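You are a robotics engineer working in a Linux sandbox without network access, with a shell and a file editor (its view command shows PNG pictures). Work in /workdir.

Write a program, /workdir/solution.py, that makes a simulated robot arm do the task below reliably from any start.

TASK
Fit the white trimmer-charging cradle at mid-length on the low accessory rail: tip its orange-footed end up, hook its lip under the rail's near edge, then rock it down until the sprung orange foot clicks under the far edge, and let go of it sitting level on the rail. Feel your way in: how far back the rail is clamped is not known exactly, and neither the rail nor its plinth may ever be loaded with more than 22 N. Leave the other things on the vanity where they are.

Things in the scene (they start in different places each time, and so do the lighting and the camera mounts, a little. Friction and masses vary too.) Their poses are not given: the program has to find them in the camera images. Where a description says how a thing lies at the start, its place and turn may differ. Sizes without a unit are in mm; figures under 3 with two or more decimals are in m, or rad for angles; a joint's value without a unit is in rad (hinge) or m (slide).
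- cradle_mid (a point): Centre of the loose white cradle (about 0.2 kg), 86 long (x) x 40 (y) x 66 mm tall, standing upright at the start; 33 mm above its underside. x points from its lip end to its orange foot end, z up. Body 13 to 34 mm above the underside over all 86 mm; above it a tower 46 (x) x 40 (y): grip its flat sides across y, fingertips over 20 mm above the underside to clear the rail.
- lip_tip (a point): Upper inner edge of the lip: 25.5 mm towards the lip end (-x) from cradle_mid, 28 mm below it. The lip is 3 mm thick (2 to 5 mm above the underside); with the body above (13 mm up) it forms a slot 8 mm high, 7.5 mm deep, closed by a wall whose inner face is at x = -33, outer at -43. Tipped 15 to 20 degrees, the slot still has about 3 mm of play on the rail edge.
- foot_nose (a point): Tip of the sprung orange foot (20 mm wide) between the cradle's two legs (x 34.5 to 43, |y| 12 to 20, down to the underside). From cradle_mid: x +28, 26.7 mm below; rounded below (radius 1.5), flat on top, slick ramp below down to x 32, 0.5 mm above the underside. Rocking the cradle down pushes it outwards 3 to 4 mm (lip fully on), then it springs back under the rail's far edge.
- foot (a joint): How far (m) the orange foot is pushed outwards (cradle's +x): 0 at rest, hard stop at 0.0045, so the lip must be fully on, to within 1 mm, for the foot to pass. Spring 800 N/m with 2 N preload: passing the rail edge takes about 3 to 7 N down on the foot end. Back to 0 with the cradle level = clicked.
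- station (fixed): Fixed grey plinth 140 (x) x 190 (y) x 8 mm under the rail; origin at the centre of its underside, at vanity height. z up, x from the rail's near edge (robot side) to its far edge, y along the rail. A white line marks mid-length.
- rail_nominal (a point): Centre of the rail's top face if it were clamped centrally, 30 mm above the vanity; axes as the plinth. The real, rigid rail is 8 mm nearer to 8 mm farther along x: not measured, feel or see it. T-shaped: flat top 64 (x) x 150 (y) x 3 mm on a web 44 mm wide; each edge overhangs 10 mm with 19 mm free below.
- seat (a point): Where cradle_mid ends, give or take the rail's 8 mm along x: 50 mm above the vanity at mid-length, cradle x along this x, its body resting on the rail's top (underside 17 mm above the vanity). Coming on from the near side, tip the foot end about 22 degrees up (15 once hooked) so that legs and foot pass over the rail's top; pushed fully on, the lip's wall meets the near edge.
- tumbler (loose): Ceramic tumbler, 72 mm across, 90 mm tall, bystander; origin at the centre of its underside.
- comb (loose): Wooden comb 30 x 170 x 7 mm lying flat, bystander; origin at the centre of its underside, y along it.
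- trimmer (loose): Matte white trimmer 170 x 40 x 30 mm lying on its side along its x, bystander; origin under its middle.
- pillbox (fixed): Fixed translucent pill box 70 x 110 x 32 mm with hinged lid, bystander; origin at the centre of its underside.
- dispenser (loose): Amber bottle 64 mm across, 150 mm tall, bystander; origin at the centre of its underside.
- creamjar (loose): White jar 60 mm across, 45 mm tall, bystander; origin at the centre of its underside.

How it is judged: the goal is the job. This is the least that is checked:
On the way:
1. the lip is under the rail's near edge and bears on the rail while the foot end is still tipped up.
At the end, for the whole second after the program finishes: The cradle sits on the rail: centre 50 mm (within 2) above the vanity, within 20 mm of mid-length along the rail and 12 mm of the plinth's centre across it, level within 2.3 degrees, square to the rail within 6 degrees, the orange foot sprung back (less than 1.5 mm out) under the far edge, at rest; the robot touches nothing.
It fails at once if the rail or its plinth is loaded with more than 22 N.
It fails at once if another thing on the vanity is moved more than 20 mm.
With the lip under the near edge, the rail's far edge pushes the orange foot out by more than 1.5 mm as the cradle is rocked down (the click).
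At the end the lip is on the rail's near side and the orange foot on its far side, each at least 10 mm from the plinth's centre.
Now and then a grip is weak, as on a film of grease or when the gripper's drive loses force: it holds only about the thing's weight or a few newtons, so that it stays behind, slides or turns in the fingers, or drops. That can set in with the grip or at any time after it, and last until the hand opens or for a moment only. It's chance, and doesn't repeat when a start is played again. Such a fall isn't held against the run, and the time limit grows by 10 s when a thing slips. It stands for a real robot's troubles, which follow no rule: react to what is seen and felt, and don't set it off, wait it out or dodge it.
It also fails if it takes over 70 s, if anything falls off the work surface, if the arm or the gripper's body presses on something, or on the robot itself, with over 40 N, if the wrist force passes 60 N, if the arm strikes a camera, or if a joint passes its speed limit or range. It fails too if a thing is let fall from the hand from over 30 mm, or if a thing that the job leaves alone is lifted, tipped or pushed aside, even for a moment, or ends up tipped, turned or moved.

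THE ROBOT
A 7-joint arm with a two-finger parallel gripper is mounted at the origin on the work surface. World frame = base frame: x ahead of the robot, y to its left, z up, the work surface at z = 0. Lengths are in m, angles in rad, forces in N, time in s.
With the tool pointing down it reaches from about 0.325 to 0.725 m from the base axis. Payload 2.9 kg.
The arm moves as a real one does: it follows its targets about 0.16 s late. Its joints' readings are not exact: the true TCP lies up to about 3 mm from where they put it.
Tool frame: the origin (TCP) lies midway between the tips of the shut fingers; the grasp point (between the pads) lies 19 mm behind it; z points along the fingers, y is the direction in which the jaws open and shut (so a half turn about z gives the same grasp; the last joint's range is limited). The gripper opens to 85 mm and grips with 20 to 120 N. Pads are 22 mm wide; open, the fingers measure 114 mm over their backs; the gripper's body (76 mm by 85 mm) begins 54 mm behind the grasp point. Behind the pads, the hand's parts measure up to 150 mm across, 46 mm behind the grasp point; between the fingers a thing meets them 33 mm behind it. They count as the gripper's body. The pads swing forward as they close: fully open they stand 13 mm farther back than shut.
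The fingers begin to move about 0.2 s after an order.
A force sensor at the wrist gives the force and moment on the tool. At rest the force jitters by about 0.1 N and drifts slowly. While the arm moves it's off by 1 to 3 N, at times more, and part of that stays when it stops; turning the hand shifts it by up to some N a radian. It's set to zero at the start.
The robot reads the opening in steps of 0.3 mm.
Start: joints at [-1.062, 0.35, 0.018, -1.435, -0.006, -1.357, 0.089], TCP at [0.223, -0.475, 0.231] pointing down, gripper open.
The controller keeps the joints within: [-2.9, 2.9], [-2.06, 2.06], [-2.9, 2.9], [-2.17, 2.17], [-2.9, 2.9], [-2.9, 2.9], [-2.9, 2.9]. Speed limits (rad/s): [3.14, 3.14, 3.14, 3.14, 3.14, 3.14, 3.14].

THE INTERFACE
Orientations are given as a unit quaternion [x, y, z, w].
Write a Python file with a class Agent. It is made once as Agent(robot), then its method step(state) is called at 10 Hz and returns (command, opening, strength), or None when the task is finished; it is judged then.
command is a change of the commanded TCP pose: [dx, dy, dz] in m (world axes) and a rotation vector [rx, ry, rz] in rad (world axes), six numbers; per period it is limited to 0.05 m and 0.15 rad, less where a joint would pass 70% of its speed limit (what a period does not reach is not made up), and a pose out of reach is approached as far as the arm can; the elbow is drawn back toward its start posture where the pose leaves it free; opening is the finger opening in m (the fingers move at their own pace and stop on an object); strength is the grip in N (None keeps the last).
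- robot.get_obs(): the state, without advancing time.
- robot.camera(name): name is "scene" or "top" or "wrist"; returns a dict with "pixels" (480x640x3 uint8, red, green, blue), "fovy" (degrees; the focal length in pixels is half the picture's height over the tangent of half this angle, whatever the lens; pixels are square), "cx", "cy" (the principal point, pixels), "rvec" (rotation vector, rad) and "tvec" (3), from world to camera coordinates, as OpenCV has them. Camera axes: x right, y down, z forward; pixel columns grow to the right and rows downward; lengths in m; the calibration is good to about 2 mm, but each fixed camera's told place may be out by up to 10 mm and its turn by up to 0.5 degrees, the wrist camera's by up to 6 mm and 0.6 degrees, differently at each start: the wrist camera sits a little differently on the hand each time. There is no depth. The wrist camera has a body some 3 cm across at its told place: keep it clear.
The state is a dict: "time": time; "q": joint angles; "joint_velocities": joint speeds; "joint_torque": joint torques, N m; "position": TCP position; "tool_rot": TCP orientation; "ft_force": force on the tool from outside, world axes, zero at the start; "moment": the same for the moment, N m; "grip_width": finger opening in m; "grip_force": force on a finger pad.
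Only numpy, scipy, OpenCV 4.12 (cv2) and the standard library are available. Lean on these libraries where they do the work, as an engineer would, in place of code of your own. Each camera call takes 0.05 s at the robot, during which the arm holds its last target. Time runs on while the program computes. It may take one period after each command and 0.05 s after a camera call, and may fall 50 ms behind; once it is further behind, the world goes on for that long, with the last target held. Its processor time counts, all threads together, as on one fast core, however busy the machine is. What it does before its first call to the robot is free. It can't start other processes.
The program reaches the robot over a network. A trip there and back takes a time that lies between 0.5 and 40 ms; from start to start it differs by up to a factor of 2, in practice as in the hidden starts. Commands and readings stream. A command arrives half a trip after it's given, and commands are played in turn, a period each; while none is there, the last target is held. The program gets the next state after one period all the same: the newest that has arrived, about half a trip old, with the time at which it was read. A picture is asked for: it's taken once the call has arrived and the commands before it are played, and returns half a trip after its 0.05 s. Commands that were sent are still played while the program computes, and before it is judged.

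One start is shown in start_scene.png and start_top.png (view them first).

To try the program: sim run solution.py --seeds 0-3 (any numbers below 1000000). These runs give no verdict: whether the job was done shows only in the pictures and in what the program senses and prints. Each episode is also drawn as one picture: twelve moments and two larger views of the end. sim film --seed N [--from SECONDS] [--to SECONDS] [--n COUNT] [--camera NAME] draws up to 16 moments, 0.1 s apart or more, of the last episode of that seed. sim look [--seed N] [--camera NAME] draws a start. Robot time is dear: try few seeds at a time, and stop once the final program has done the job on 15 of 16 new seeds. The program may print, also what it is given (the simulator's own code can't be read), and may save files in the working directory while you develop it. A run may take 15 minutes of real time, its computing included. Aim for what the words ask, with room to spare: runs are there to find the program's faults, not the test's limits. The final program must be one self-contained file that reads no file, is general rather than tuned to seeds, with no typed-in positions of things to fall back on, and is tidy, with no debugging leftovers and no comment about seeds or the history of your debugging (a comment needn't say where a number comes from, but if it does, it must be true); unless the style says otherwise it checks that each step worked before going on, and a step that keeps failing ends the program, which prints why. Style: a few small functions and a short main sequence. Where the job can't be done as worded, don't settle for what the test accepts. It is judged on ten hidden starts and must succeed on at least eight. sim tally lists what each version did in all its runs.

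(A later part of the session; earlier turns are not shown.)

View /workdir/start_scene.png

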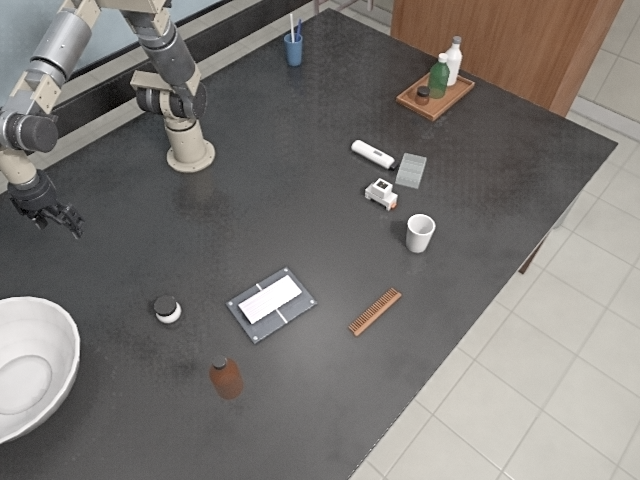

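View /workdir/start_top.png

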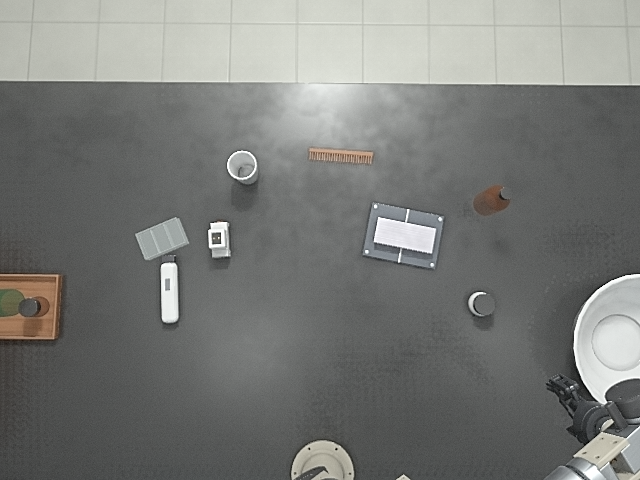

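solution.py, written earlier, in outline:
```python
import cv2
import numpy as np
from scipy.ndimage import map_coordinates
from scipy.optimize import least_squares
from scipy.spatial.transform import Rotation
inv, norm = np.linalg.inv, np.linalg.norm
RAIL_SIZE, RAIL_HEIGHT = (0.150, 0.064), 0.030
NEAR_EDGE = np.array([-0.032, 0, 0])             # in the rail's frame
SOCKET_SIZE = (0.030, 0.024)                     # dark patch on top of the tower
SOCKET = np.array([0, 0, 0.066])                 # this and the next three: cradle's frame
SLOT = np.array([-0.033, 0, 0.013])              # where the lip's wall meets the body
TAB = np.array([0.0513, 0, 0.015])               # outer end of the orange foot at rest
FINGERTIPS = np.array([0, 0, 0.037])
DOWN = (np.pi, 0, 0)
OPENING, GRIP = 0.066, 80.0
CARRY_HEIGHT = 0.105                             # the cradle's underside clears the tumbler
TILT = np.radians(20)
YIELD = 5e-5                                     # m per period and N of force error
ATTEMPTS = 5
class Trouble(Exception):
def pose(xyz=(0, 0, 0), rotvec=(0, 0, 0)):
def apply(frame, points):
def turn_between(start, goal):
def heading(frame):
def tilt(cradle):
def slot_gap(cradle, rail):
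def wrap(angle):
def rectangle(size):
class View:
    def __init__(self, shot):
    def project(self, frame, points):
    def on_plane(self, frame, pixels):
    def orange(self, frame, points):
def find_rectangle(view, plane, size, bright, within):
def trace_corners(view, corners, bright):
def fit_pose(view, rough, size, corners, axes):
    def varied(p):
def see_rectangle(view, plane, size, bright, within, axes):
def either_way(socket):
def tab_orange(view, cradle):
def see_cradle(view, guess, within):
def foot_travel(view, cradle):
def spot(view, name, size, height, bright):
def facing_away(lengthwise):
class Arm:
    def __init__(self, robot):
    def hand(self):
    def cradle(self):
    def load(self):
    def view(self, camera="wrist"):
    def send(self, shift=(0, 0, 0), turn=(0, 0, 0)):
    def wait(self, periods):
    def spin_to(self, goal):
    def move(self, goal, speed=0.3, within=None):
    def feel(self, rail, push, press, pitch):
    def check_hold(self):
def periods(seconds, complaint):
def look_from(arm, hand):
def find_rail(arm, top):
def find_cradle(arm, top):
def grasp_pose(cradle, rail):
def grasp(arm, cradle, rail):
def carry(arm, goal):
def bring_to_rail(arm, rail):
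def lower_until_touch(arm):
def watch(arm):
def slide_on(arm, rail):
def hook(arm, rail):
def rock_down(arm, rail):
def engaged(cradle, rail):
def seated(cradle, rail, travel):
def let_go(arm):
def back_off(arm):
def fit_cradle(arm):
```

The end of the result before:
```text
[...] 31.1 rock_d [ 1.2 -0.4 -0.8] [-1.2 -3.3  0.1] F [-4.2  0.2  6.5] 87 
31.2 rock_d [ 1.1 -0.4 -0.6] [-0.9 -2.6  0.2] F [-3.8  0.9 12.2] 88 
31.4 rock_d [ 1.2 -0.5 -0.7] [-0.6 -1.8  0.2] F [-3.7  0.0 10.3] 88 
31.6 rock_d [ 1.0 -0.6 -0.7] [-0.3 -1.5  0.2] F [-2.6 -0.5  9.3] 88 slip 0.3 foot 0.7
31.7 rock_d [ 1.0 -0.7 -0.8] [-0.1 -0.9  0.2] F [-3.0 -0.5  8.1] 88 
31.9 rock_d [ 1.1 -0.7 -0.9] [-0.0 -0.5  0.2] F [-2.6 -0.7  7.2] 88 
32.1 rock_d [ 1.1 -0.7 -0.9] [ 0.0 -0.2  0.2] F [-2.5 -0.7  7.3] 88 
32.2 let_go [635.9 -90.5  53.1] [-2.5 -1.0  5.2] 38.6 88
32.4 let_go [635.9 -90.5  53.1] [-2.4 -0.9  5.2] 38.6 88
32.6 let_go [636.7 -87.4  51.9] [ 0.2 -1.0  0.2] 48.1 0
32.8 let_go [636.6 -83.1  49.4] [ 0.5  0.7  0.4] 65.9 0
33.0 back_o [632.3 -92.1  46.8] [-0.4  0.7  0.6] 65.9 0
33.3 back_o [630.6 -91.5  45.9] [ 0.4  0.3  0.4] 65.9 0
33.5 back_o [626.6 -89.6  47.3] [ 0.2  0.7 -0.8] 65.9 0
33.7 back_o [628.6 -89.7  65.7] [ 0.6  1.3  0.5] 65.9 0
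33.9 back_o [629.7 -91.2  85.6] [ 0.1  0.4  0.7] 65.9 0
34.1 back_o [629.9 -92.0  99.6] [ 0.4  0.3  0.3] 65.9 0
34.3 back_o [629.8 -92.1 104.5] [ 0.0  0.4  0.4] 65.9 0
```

```bash
cd /workdir; cat > showq.py <<'E'
import sys,pickle
from solution import *
np.set_printoptions(precision=1,suppress=True,linewidth=250,floatmode='fixed',sign=' ')
L,S=pickle.load(open(f'data/r{sys.argv[1]}.pkl','rb')); rg=np.array(sys.argv[2:],float).reshape(-1,2)
p=L[0]['st']['position'].copy(); R=Rotation.from_quat(L[0]['st']['tool_rot'])
for e in L[:-1]:
    st=e['st']
    if any(a<=st['time']<=b for a,b in rg):
        print('%.2f'%st['time'],'lead',(p-st['position'])*1000,np.degrees((R*Rotation.from_quat(st['tool_rot']).inv()).as_rotvec()),st['q']*1000,st['joint_torque'][:6],st['ft_force']-e['tare'])
    p=p+e['cmd'][:3]; R=Rotation.from_rotvec(e['cmd'][3:])*R
E
python3 showq.py 2953 7.2 9 18 19.8 24.6 28.5 31.8 33.6
```

View /workdir/pics/film_5_1.png

```text
7.20 lead [  0.2   4.0 -10.8] [ 0.4 -0.3 -0.0] [  415.9   796.3    65.0 -1215.8   -50.7 -1130.8  1957.3] [  2.3 -25.9   1.1   6.9  -2.0   0.9] [-0.4  0.1 -0.3]
7.30 lead [ 0.4  3.5 -7.4] [ 0.4 -0.3 -0.1] [  416.3   800.9    65.8 -1220.0   -51.4 -1122.0  1958.1] [  2.1 -26.1   1.0   6.9  -2.0   0.9] [-0.2 -0.3 -0.4]
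7.40 lead [ 0.6  3.2 -4.8] [ 0.4 -0.3 -0.1] [  416.3   803.6    66.6 -1222.5   -52.2 -1116.9  1958.8] [  1.9 -26.1   1.1   6.8  -2.0   0.9] [-0.0 -0.2  0.0]
7.50 lead [ 0.7  2.8 -3.7] [ 0.4 -0.3 -0.1] [  416.3   804.6    67.5 -1223.6   -52.8 -1114.6  1959.3] [  1.3 -25.8   1.1   6.7  -2.0   0.9] [-0.2  0.1  0.2]
7.60 lead [ 0.8  2.5 -3.3] [ 0.4 -0.3 -0.1] [  416.4   804.9    68.3 -1224.2   -53.6 -1113.6  1959.8] [  0.6 -25.7   1.1   6.6  -2.0   0.9] [-0.1  0.1  0.1]
7.70 lead [ 1.4  0.9 -3.2] [ 0.4 -0.3 -0.3] [  416.3   804.9    69.1 -1224.6   -54.2 -1113.4  1960.2] [ -1.1 -25.7   1.1   6.6  -2.0   0.9] [-0.0 -0.0  0.1]
7.80 lead [ 2.0 -0.7 -3.1] [ 0.4 -0.3 -0.4] [  416.3   804.8    69.6 -1224.9   -54.7 -1113.2  1960.6] [ -2.3 -25.8   1.1   6.6  -2.0   0.9] [-0.1  0.1  0.4]
7.90 lead [ 2.4 -1.8 -3.0] [ 0.4 -0.3 -0.5] [  415.8   804.8    69.8 -1225.2   -55.1 -1113.2  1960.8] [ -2.3 -26.0   1.1   6.6  -2.0   0.9] [-0.0  0.1  0.2]
8.00 lead [ 2.7 -2.4 -2.9] [ 0.4 -0.3 -0.6] [  414.7   804.8    70.0 -1225.4   -55.5 -1113.1  1961.1] [ -2.4 -26.4   1.1   6.6  -2.0   0.9] [ 0.0  0.1  0.4]
8.10 lead [ 2.6 -1.9 -2.8] [ 0.4 -0.3 -0.5] [  411.8   804.8    70.2 -1225.6   -55.7 -1113.1  1961.3] [ -2.5 -26.8   0.9   6.7  -2.2   0.9] [-0.3  0.3  0.4]
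8.20 lead [ 1.9 -0.0 -2.6] [ 0.4 -0.3 -0.3] [  407.4   804.9    70.2 -1225.8   -55.7 -1113.1  1961.5] [ -2.1 -27.4   1.1   6.6  -2.3   0.8] [ 0.1  0.6 -0.1]
8.30 lead [ 0.8  2.5 -2.7] [ 0.4 -0.3 -0.1] [  403.8   804.8    70.2 -1225.8   -56.8 -1113.1  1961.7] [ -2.1 -28.2   1.6   6.6  -2.0   0.8] [-0.3  0.3  0.4]
8.40 lead [ 0.2  4.3 -2.6] [ 0.4 -0.3  0.0] [  400.4   804.8    70.9 -1226.0   -57.3 -1113.2  1962.0] [ -2.1 -29.1   1.2   6.6  -2.0   0.7] [ 0.1  0.1  0.2]
8.50 lead [-0.3  5.7 -2.5] [ 0.4 -0.3  0.2] [  397.7   804.8    71.6 -1226.2   -57.7 -1113.2  1962.3] [ -1.5 -30.1   1.2   6.6  -2.0   0.7] [ 0.1  0.1 -0.0]
8.60 lead [-0.3  6.5 -2.4] [ 0.4 -0.4 -0.3] [  396.0   804.8    72.3 -1226.4   -57.9 -1113.9  1952.3] [  0.6 -31.2   1.1   6.6  -2.2   0.8] [-0.3  0.5 -0.1]
8.70 lead [-1.2  6.2 -2.7] [ 0.4 -0.2 -0.1] [  396.1   804.5    72.8 -1226.2   -59.3 -1111.7  1957.0] [  2.4 -31.9   1.5   6.4  -1.9   0.6] [-0.3 -0.0  0.1]
8.80 lead [-1.2  6.2 -2.7] [ 0.4 -0.2 -0.1] [  395.8   804.5    73.3 -1226.1   -59.6 -1112.0  1957.4] [  2.8 -33.0   1.5   6.0  -1.8   0.4] [ 0.1  0.2  4.6]
8.90 lead [-1.0  6.0 -2.7] [ 0.5 -0.2 -0.1] [  396.4   804.6    73.6 -1226.1   -60.9 -1112.4  1958.8] [  3.6 -34.1   2.1   5.6  -1.5   0.2] [ 0.5 -1.3  4.2]
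18.00 lead [-0.8  3.2 -4.7] [ 0.3  0.6  0.1] [ -233.3   518.3    92.9 -1695.1   180.2  -602.8  -547.9] [  2.2 -19.4  -3.3  12.0   0.9   1.9] [ 0.1  0.4  0.0]
18.10 lead [-1.2  3.3 -5.0] [ 0.3  0.6  0.1] [ -232.3   518.8    91.5 -1695.1   181.7  -601.6  -549.3] [  2.2 -19.4  -3.3  10.0   0.9   1.9] [ 0.3  0.3 -0.1]
18.20 lead [-1.6  3.3 -5.3] [ 0.3  0.7  0.1] [ -231.3   519.3    90.2 -1695.1   183.2  -600.4  -550.7] [  2.2 -19.4  -3.4   7.6   0.9   2.0] [ 0.2  0.2  0.1]
18.30 lead [-1.9  3.4 -5.5] [ 0.3  0.7  0.1] [ -230.3   519.7    88.8 -1695.7   184.7  -599.0  -552.1] [  2.2 -19.0  -3.3   6.6   0.9   1.9] [ 0.5  0.1  0.2]
18.40 lead [-1.1  3.2 -4.8] [ 0.3  0.6  0.1] [ -229.3   520.2    87.5 -1698.1   186.3  -598.1  -553.5] [  2.2 -19.5  -3.4   6.9   0.9   1.9] [ 0.3  0.0 -0.1]
18.50 lead [-0.4  3.1 -4.4] [ 0.3  0.5  0.1] [ -228.4   520.5    86.3 -1700.0   187.7  -596.7  -554.9] [  2.2 -19.4  -3.4   6.8   0.9   1.9] [-0.1  0.1  0.1]
18.60 lead [ 0.2  3.0 -4.2] [ 0.2  0.5  0.0] [ -227.6   521.1    85.1 -1701.3   189.1  -595.5  -556.2] [  2.2 -19.4  -3.4   6.8   0.9   1.9] [-0.0  0.1 -0.1]
18.70 lead [ 0.5  2.9 -4.2] [ 0.2  0.5  0.1] [ -226.8   521.8    84.0 -1701.7   190.3  -594.6  -557.0] [  2.2 -19.0  -3.4   6.6   0.9   2.0] [-0.2  0.2  1.6]
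18.80 lead [ 0.7  3.0 -4.6] [ 0.2  0.5  0.3] [ -226.0   522.2    82.8 -1701.5   191.3  -594.1  -554.4] [  2.2 -17.0  -3.2   6.7   0.9   2.1] [-1.5  0.2  5.2]
18.90 lead [ 0.9  3.4 -4.1] [ 0.1  0.5  0.6] [ -225.4   522.6    81.6 -1701.3   192.2  -593.6  -549.0] [  2.3 -15.1  -2.9   7.3   0.9   2.1] [-2.8  0.2 10.0]
19.00 lead [ 1.2  3.5 -3.6] [ 0.1  0.5  0.7] [ -224.9   522.7    80.8 -1701.2   193.2  -593.4  -550.0] [  2.3 -14.1  -2.9   8.9   1.0   1.8] [-2.9  0.2 11.7]
19.10 lead [ 1.5  3.7 -2.9] [ 0.1  0.5  0.8] [ -224.7   522.7    80.4 -1701.1   194.0  -593.4  -551.3] [  2.3 -14.1  -2.9  10.8   1.0   1.2] [-2.8  0.2 11.9]
19.20 lead [ 1.8  3.8 -2.2] [ 0.1  0.5  0.9] [ -224.7   522.8    80.2 -1701.1   194.7  -593.4  -552.8] [  2.3 -14.6  -2.9  12.8   1.0   0.3] [-2.7  0.1 12.0]
19.30 lead [ 2.1  4.0 -1.6] [ 0.1  0.5  0.9] [ -224.6   522.8    80.0 -1700.7   195.2  -594.0  -554.6] [  2.3 -15.3  -3.0  13.5   0.9  -0.2] [-2.3 -0.1 10.0]
19.40 lead [ 2.5  4.2 -1.1] [ 0.1  0.5  0.9] [ -225.0   523.1    79.9 -1699.7   195.8  -596.0  -556.5] [  2.3 -15.8  -3.2  14.4   0.9  -0.4] [-0.3 -0.3  5.6]
19.50 lead [ 3.1  4.2 -0.7] [ 0.1  0.4  0.7] [ -225.2   524.0    79.8 -1697.4   196.3  -600.1  -561.3] [  2.3 -18.1  -3.2  15.3   0.9  -0.3] [-0.0 -0.3  2.8]
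19.60 lead [ 3.4  4.4 -0.6] [ 0.1  0.2  0.5] [ -225.5   525.1    79.6 -1694.7   196.9  -604.1  -564.9] [  2.4 -19.3  -3.3  16.4   0.9  -0.1] [-0.3 -0.3  0.7]
19.77 lead [ 2.3  4.1 -1.6] [ 0.2  0.3  0.3] [ -224.2   525.7    78.8 -1690.2   197.8  -606.7  -568.3] [  2.3 -19.5  -3.4  16.4   0.9  -0.2] [ 0.3 -0.5 -0.3]
24.68 lead [ 3.8  4.2 -1.4] [ 0.5 -0.3 -0.0] [ -194.4   545.1    59.2 -1644.3   194.4  -629.6  -546.1] [ -0.4 -24.9   2.2  17.1   1.2   4.4] [-6.0  0.0 -1.2]
24.77 lead [ 3.9  4.7 -1.5] [ 0.5 -0.3  0.0] [ -194.4   545.1    58.2 -1644.3   195.9  -628.7  -546.5] [ -0.7 -25.5   2.4  16.4   1.0   4.4] [-6.0  0.0 -1.6]
24.88 lead [ 3.8  5.7 -1.6] [ 0.5 -0.3  0.1] [ -194.5   545.2    56.7 -1644.3   197.0  -627.3  -547.0] [ -1.1 -26.1   2.7  15.8   1.0   4.4] [-6.0 -0.3 -2.2]
25.05 lead [ 3.3  6.8 -1.6] [ 0.6 -0.2  0.2] [ -194.5   545.1    54.5 -1644.3   198.5  -625.5  -547.9] [ -1.8 -27.2   3.1  14.9   1.0   4.3] [-5.8 -0.3 -2.4]
25.15 lead [ 2.9  6.8 -1.3] [ 0.6 -0.2  0.2] [ -194.9   545.1    54.6 -1644.4   199.4  -625.4  -548.7] [ -1.5 -29.2   2.6  13.9   1.0   4.5] [-6.1 -0.2 -2.1]
25.25 lead [ 2.6  7.0 -1.1] [ 0.6 -0.2  0.3] [ -195.8   545.2    54.9 -1644.3   200.6  -625.2  -550.1] [ -1.5 -31.5   2.7  12.8   1.0   4.4] [-5.9 -0.1 -2.3]
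25.35 lead [ 2.2  7.3 -0.9] [ 0.6 -0.2  0.3] [ -197.0   545.2    55.2 -1644.3   201.8  -624.9  -551.7] [ -1.4 -33.7   2.7  11.8   1.0   4.4] [-5.8 -0.3 -2.3]
25.45 lead [ 1.9  7.4 -0.7] [ 0.6 -0.2  0.3] [ -198.0   545.1    55.8 -1644.3   203.0  -624.9  -553.3] [ -1.4 -35.8   2.6  10.9   1.0   4.3] [-5.7 -0.3 -2.1]
25.55 lead [ 1.6  7.4 -0.5] [ 0.6 -0.1  0.3] [ -198.9   545.1    56.2 -1644.3   204.0  -624.9  -554.8] [ -1.4 -37.8   2.6  10.1   1.0   4.1] [-5.6 -0.2 -2.3]
25.65 lead [ 1.3  7.5 -0.3] [ 0.6 -0.1  0.3] [ -199.7   545.1    56.6 -1644.4   204.8  -624.8  -556.2] [ -1.4 -39.6   2.6  10.2   1.1   4.0] [-5.0 -0.3 -1.5]
25.75 lead [ 1.1  7.6  0.0] [ 0.6 -0.1  0.3] [ -200.3   545.0    56.9 -1644.6   205.6  -624.5  -557.5] [ -1.4 -42.7   2.7   9.4   1.1   3.7] [-4.6 -0.3 -1.0]
25.93 lead [ 1.3  7.0 -0.1] [ 0.7  0.1  0.1] [ -202.6   542.1    60.5 -1648.9   204.9  -620.9  -560.6] [ -0.9 -45.4   3.4   9.8   1.3   3.5] [-3.8 -1.5 -2.5]
26.02 lead [ 1.5  6.2 -0.7] [ 0.7  0.2 -0.0] [ -203.8   539.6    62.7 -1650.9   204.7  -621.1  -561.2] [ -0.6 -45.4   3.8  10.6   1.3   3.4] [-4.9 -2.0 -3.2]
26.12 lead [ 1.4  6.0 -0.8] [ 0.6  0.3 -0.0] [ -204.3   538.9    63.1 -1651.3   205.3  -621.2  -561.1] [ -0.8 -46.4   3.6  11.1   1.3   2.8] [-5.4 -1.7 -3.8]
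26.23 lead [ 1.2  5.9 -0.8] [ 0.6  0.4 -0.0] [ -204.3   538.8    63.1 -1651.3   205.4  -621.3  -561.1] [ -0.7 -46.5   3.0  11.9   1.2   2.0] [-5.6 -1.7 -3.8]
26.32 lead [ 1.0  5.8 -0.7] [ 0.6  0.4 -0.1] [ -204.3   538.8    63.1 -1651.4   205.3  -621.2  -560.8] [ -0.3 -46.4   2.4  12.8   1.1   1.3] [-5.4 -1.6 -3.9]
26.43 lead [ 0.8  5.6 -0.7] [ 0.6  0.5 -0.1] [ -204.3   538.7    63.1 -1651.1   205.3  -622.0  -560.2] [  0.2 -46.3   1.7  13.7   0.9   1.0] [-4.3 -2.2 -3.0]
26.52 lead [ 0.9  5.2 -0.8] [ 0.6  0.5 -0.1] [ -204.2   538.1    63.2 -1650.9   205.4  -623.6  -559.2] [  0.7 -45.0   1.5  15.1   1.4   0.7] [-3.2 -1.7 -2.3]
26.62 lead [ 1.2  4.5 -1.2] [ 0.5  0.5 -0.0] [ -204.1   536.9    63.3 -1650.8   207.2  -626.1  -558.3] [  1.5 -44.6   1.4  17.0   1.2   0.4] [-1.8 -1.5 -3.3]
26.80 lead [ 1.8  2.2 -1.1] [ 0.1  0.5 -0.2] [ -204.0   536.4    63.9 -1650.5   215.1  -630.4  -565.5] [  3.4 -45.9   0.6  19.6   0.3   0.4] [-1.4 -1.6 -4.6]
26.90 lead [ 1.8  2.1 -1.1] [-0.1  0.5 -0.1] [ -203.4   536.6    63.3 -1649.7   214.9  -631.8  -561.4] [  3.9 -46.6  -1.2  20.5  -1.1   0.3] [-0.4 -2.0 -8.0]
27.00 lead [ 2.4  2.2 -1.9] [-0.4  0.8 -0.1] [ -200.5   536.9    62.2 -1648.9   209.4  -633.2  -556.0] [  4.1 -44.4  -2.4  21.9  -1.2   0.4] [  0.6  -2.2 -12.4]
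27.10 lead [ 3.1  2.1 -3.2] [-0.6  1.0 -0.1] [ -193.2   537.6    57.6 -1646.9   201.3  -636.5  -546.6] [  4.3 -34.4  -2.6  25.1  -1.3   0.3] [  3.7  -3.3 -24.4]
27.20 lead [ 4.1  1.5 -6.6] [-0.7  1.1 -0.1] [ -183.2   540.2    51.2 -1642.2   190.3  -642.7  -533.8] [  4.2 -32.2  -2.6  26.7  -1.3   0.8] [  2.2  -3.5 -25.7]
27.30 lead [ 3.8  1.2 -9.9] [-0.9  1.1  0.4] [ -172.1   545.9    43.4 -1633.6   179.8  -650.0  -512.3] [  3.3 -26.8  -2.6  25.4  -1.5   2.2] [ -6.4  -1.0 -10.6]
27.40 lead [ 2.7  2.9 -9.8] [-0.9  1.2  0.8] [ -161.6   552.8    34.4 -1625.3   167.0  -654.7  -496.2] [  4.6 -23.1  -1.6  24.1  -1.3   2.7] [-10.3  -0.6  -2.5]
27.50 lead [ 1.7  4.2 -9.0] [-0.8  1.3  0.9] [ -152.1   559.5    27.2 -1618.4   154.6  -658.8  -484.5] [  4.8 -23.2  -1.4  23.8  -1.2   2.6] [-10.4  -1.9  -1.5]
27.68 lead [ 1.1  4.3 -8.5] [-0.6  1.2  0.9] [ -138.0   566.6    18.1 -1609.1   138.1  -668.3  -468.0] [  4.8 -21.9  -1.4  23.2  -1.3   2.7] [-11.0  -1.7   1.5]
27.77 lead [ 0.9  4.4 -8.6] [-0.7  1.3  1.0] [ -131.0   569.6    13.7 -1604.5   129.7  -674.0  -459.6] [  4.8 -21.6  -1.5  22.9  -1.4   2.7] [-11.3  -1.4   2.2]
27.88 lead [ 0.6  4.4 -8.8] [-0.8  1.4  1.0] [ -122.6   573.0     8.6 -1599.0   119.7  -681.0  -449.6] [  4.7 -21.6  -1.5  22.7  -1.4   2.6] [-11.0  -1.4   2.1]
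27.98 lead [ 0.3  4.4 -8.9] [-0.8  1.5  1.0] [ -113.6   576.8     3.0 -1593.0   108.9  -688.5  -438.8] [  4.7 -21.5  -1.6  22.4  -1.5   2.5] [-10.7  -1.4   2.4]
28.07 lead [ 0.1  4.4 -9.1] [-0.8  1.5  0.9] [ -104.5   580.8    -2.5 -1586.9    97.9  -696.4  -427.8] [  4.7 -21.6  -1.6  22.2  -1.5   2.4] [-9.9 -1.6  2.4]
28.18 lead [-0.1  4.3 -9.2] [-0.7  1.6  0.9] [  -95.7   584.9    -7.8 -1580.6    87.2  -704.5  -416.7] [  4.7 -21.6  -1.7  22.0  -1.5   2.3] [-9.7 -1.7  2.3]
28.35 lead [-0.3  4.1 -9.2] [-0.3  1.4  0.9] [  -84.8   590.8   -14.1 -1571.3    73.1  -717.0  -402.2] [  4.7 -21.7  -1.7  21.7  -1.6   2.2] [-8.9 -2.0  2.2]
28.45 lead [-0.4  4.0 -9.4] [-0.2  1.6  0.9] [  -81.3   593.9   -15.7 -1566.0    67.6  -724.3  -396.6] [  4.6 -21.7  -1.8  21.6  -1.6   2.1] [-8.8 -2.1  2.1]
31.82 lead [ -4.6   2.4 -11.0] [ 0.4  1.8  0.3] [ -107.7   734.0    47.4 -1305.8   -20.4 -1069.8  -323.1] [ -1.2 -21.8   2.3  15.7  -1.3  -0.0] [-2.7 -1.3  7.7]
31.93 lead [ -4.7   2.3 -10.9] [ 0.4  1.7  0.2] [ -108.3   736.6    49.0 -1301.3   -22.2 -1075.7  -322.0] [ -1.2 -22.0   2.3  15.7  -1.2  -0.0] [-2.4 -1.3  7.2]
32.02 lead [ -4.7   2.2 -10.8] [ 0.4  1.6  0.2] [ -108.8   738.7    50.4 -1297.7   -23.7 -1080.2  -321.0] [ -1.2 -22.1   2.4  15.7  -1.2  -0.0] [-2.4 -1.2  7.2]
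32.12 lead [ -4.8   2.2 -10.8] [ 0.4  1.5  0.1] [ -109.2   740.1    51.6 -1295.3   -25.2 -1083.6  -320.0] [ -1.3 -22.1   2.4  15.7  -1.3  -0.1] [-2.3 -1.3  7.2]
32.23 lead [ -4.8   2.1 -10.7] [ 0.4  1.5  0.1] [ -109.7   741.1    52.7 -1293.6   -26.4 -1085.8  -319.2] [ -1.3 -22.1   2.4  15.7  -1.2  -0.0] [-2.4 -1.4  7.3]
32.40 lead [ -4.8   2.1 -10.7] [ 0.4  1.4  0.1] [ -110.2   741.8    54.0 -1292.3   -27.9 -1087.8  -318.1] [ -1.3 -22.1   2.4  15.7  -1.3  -0.1] [-2.3 -1.3  7.2]
32.50 lead [ -4.8   2.1 -10.7] [ 0.4  1.4  0.1] [ -110.5   741.8    54.7 -1292.1   -28.4 -1088.2  -317.7] [ -1.3 -22.2   2.4  15.7  -1.2  -0.1] [-2.3 -1.3  7.3]
32.60 lead [-5.6 -0.9 -9.5] [ 0.1  1.4 -0.0] [ -111.7   743.1    61.1 -1292.2   -28.2 -1087.1  -315.8] [ -0.5 -23.9   1.9  13.1  -1.6  -0.3] [ 0.2 -1.3  2.3]
32.70 lead [-5.8 -6.1 -8.0] [ 0.0  1.3 -0.6] [ -104.4   745.3    61.9 -1292.2   -28.1 -1087.5  -317.3] [ -2.4 -24.3   0.9   9.3  -2.1  -0.7] [ 0.3 -0.0  2.4]
32.80 lead [-5.4 -5.2 -7.0] [ 0.1  1.2 -0.6] [ -105.9   746.9    62.4 -1292.3   -29.2 -1087.5  -318.1] [ -2.2 -24.5  -0.6   6.3  -1.9  -1.0] [ 0.6  0.3  2.5]
32.90 lead [-3.1 -0.5 -5.5] [ 0.1  0.9 -0.2] [ -113.0   747.9    62.4 -1294.9   -30.7 -1088.3  -318.5] [ -2.1 -24.5  -1.2   6.7  -2.0  -0.9] [ 0.4  0.4  2.5]
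33.00 lead [-1.2  3.7 -4.4] [ 0.2  0.7  0.1] [ -119.6   748.5    62.5 -1297.2   -31.4 -1088.8  -318.7] [ -2.1 -24.4  -1.4   6.6  -2.0  -0.9] [-0.3  0.3  2.6]
33.17 lead [ 0.1  4.8 -2.0] [ 0.2  0.6  0.1] [ -120.9   748.7    62.4 -1299.4   -32.5 -1089.1  -318.8] [  0.8 -25.2  -1.3   6.6  -1.9  -1.1] [ 0.1  0.4  2.3]
33.27 lead [ 0.5  3.1  2.2] [ 0.2  0.4 -0.0] [ -118.4   748.7    62.4 -1299.4   -32.6 -1091.1  -318.8] [  1.3 -31.0  -0.8   7.2  -2.1  -1.0] [ 0.5 -0.1  2.5]
33.38 lead [ 1.9  1.7  8.9] [ 0.2  0.1 -0.1] [ -116.5   748.7    62.4 -1299.4   -32.6 -1096.4  -318.8] [  0.3 -44.9   0.4  10.6  -2.1  -0.9] [ 0.1  0.3  1.8]
33.48 lead [  4.3   0.9  15.9] [ 0.2 -0.3 -0.2] [ -115.6   746.5    62.8 -1299.6   -33.6 -1105.9  -318.7] [ -2.0 -51.5   1.0  17.2  -2.1  -1.0] [ 0.2  0.3  1.2]
33.58 lead [  3.8   0.6  17.3] [ 0.2 -0.2 -0.3] [ -116.1   737.4    64.4 -1293.5   -34.0 -1119.5  -318.8] [ -2.3 -49.4   1.1  16.4  -2.0  -0.9] [-0.1  0.4  1.8]
```

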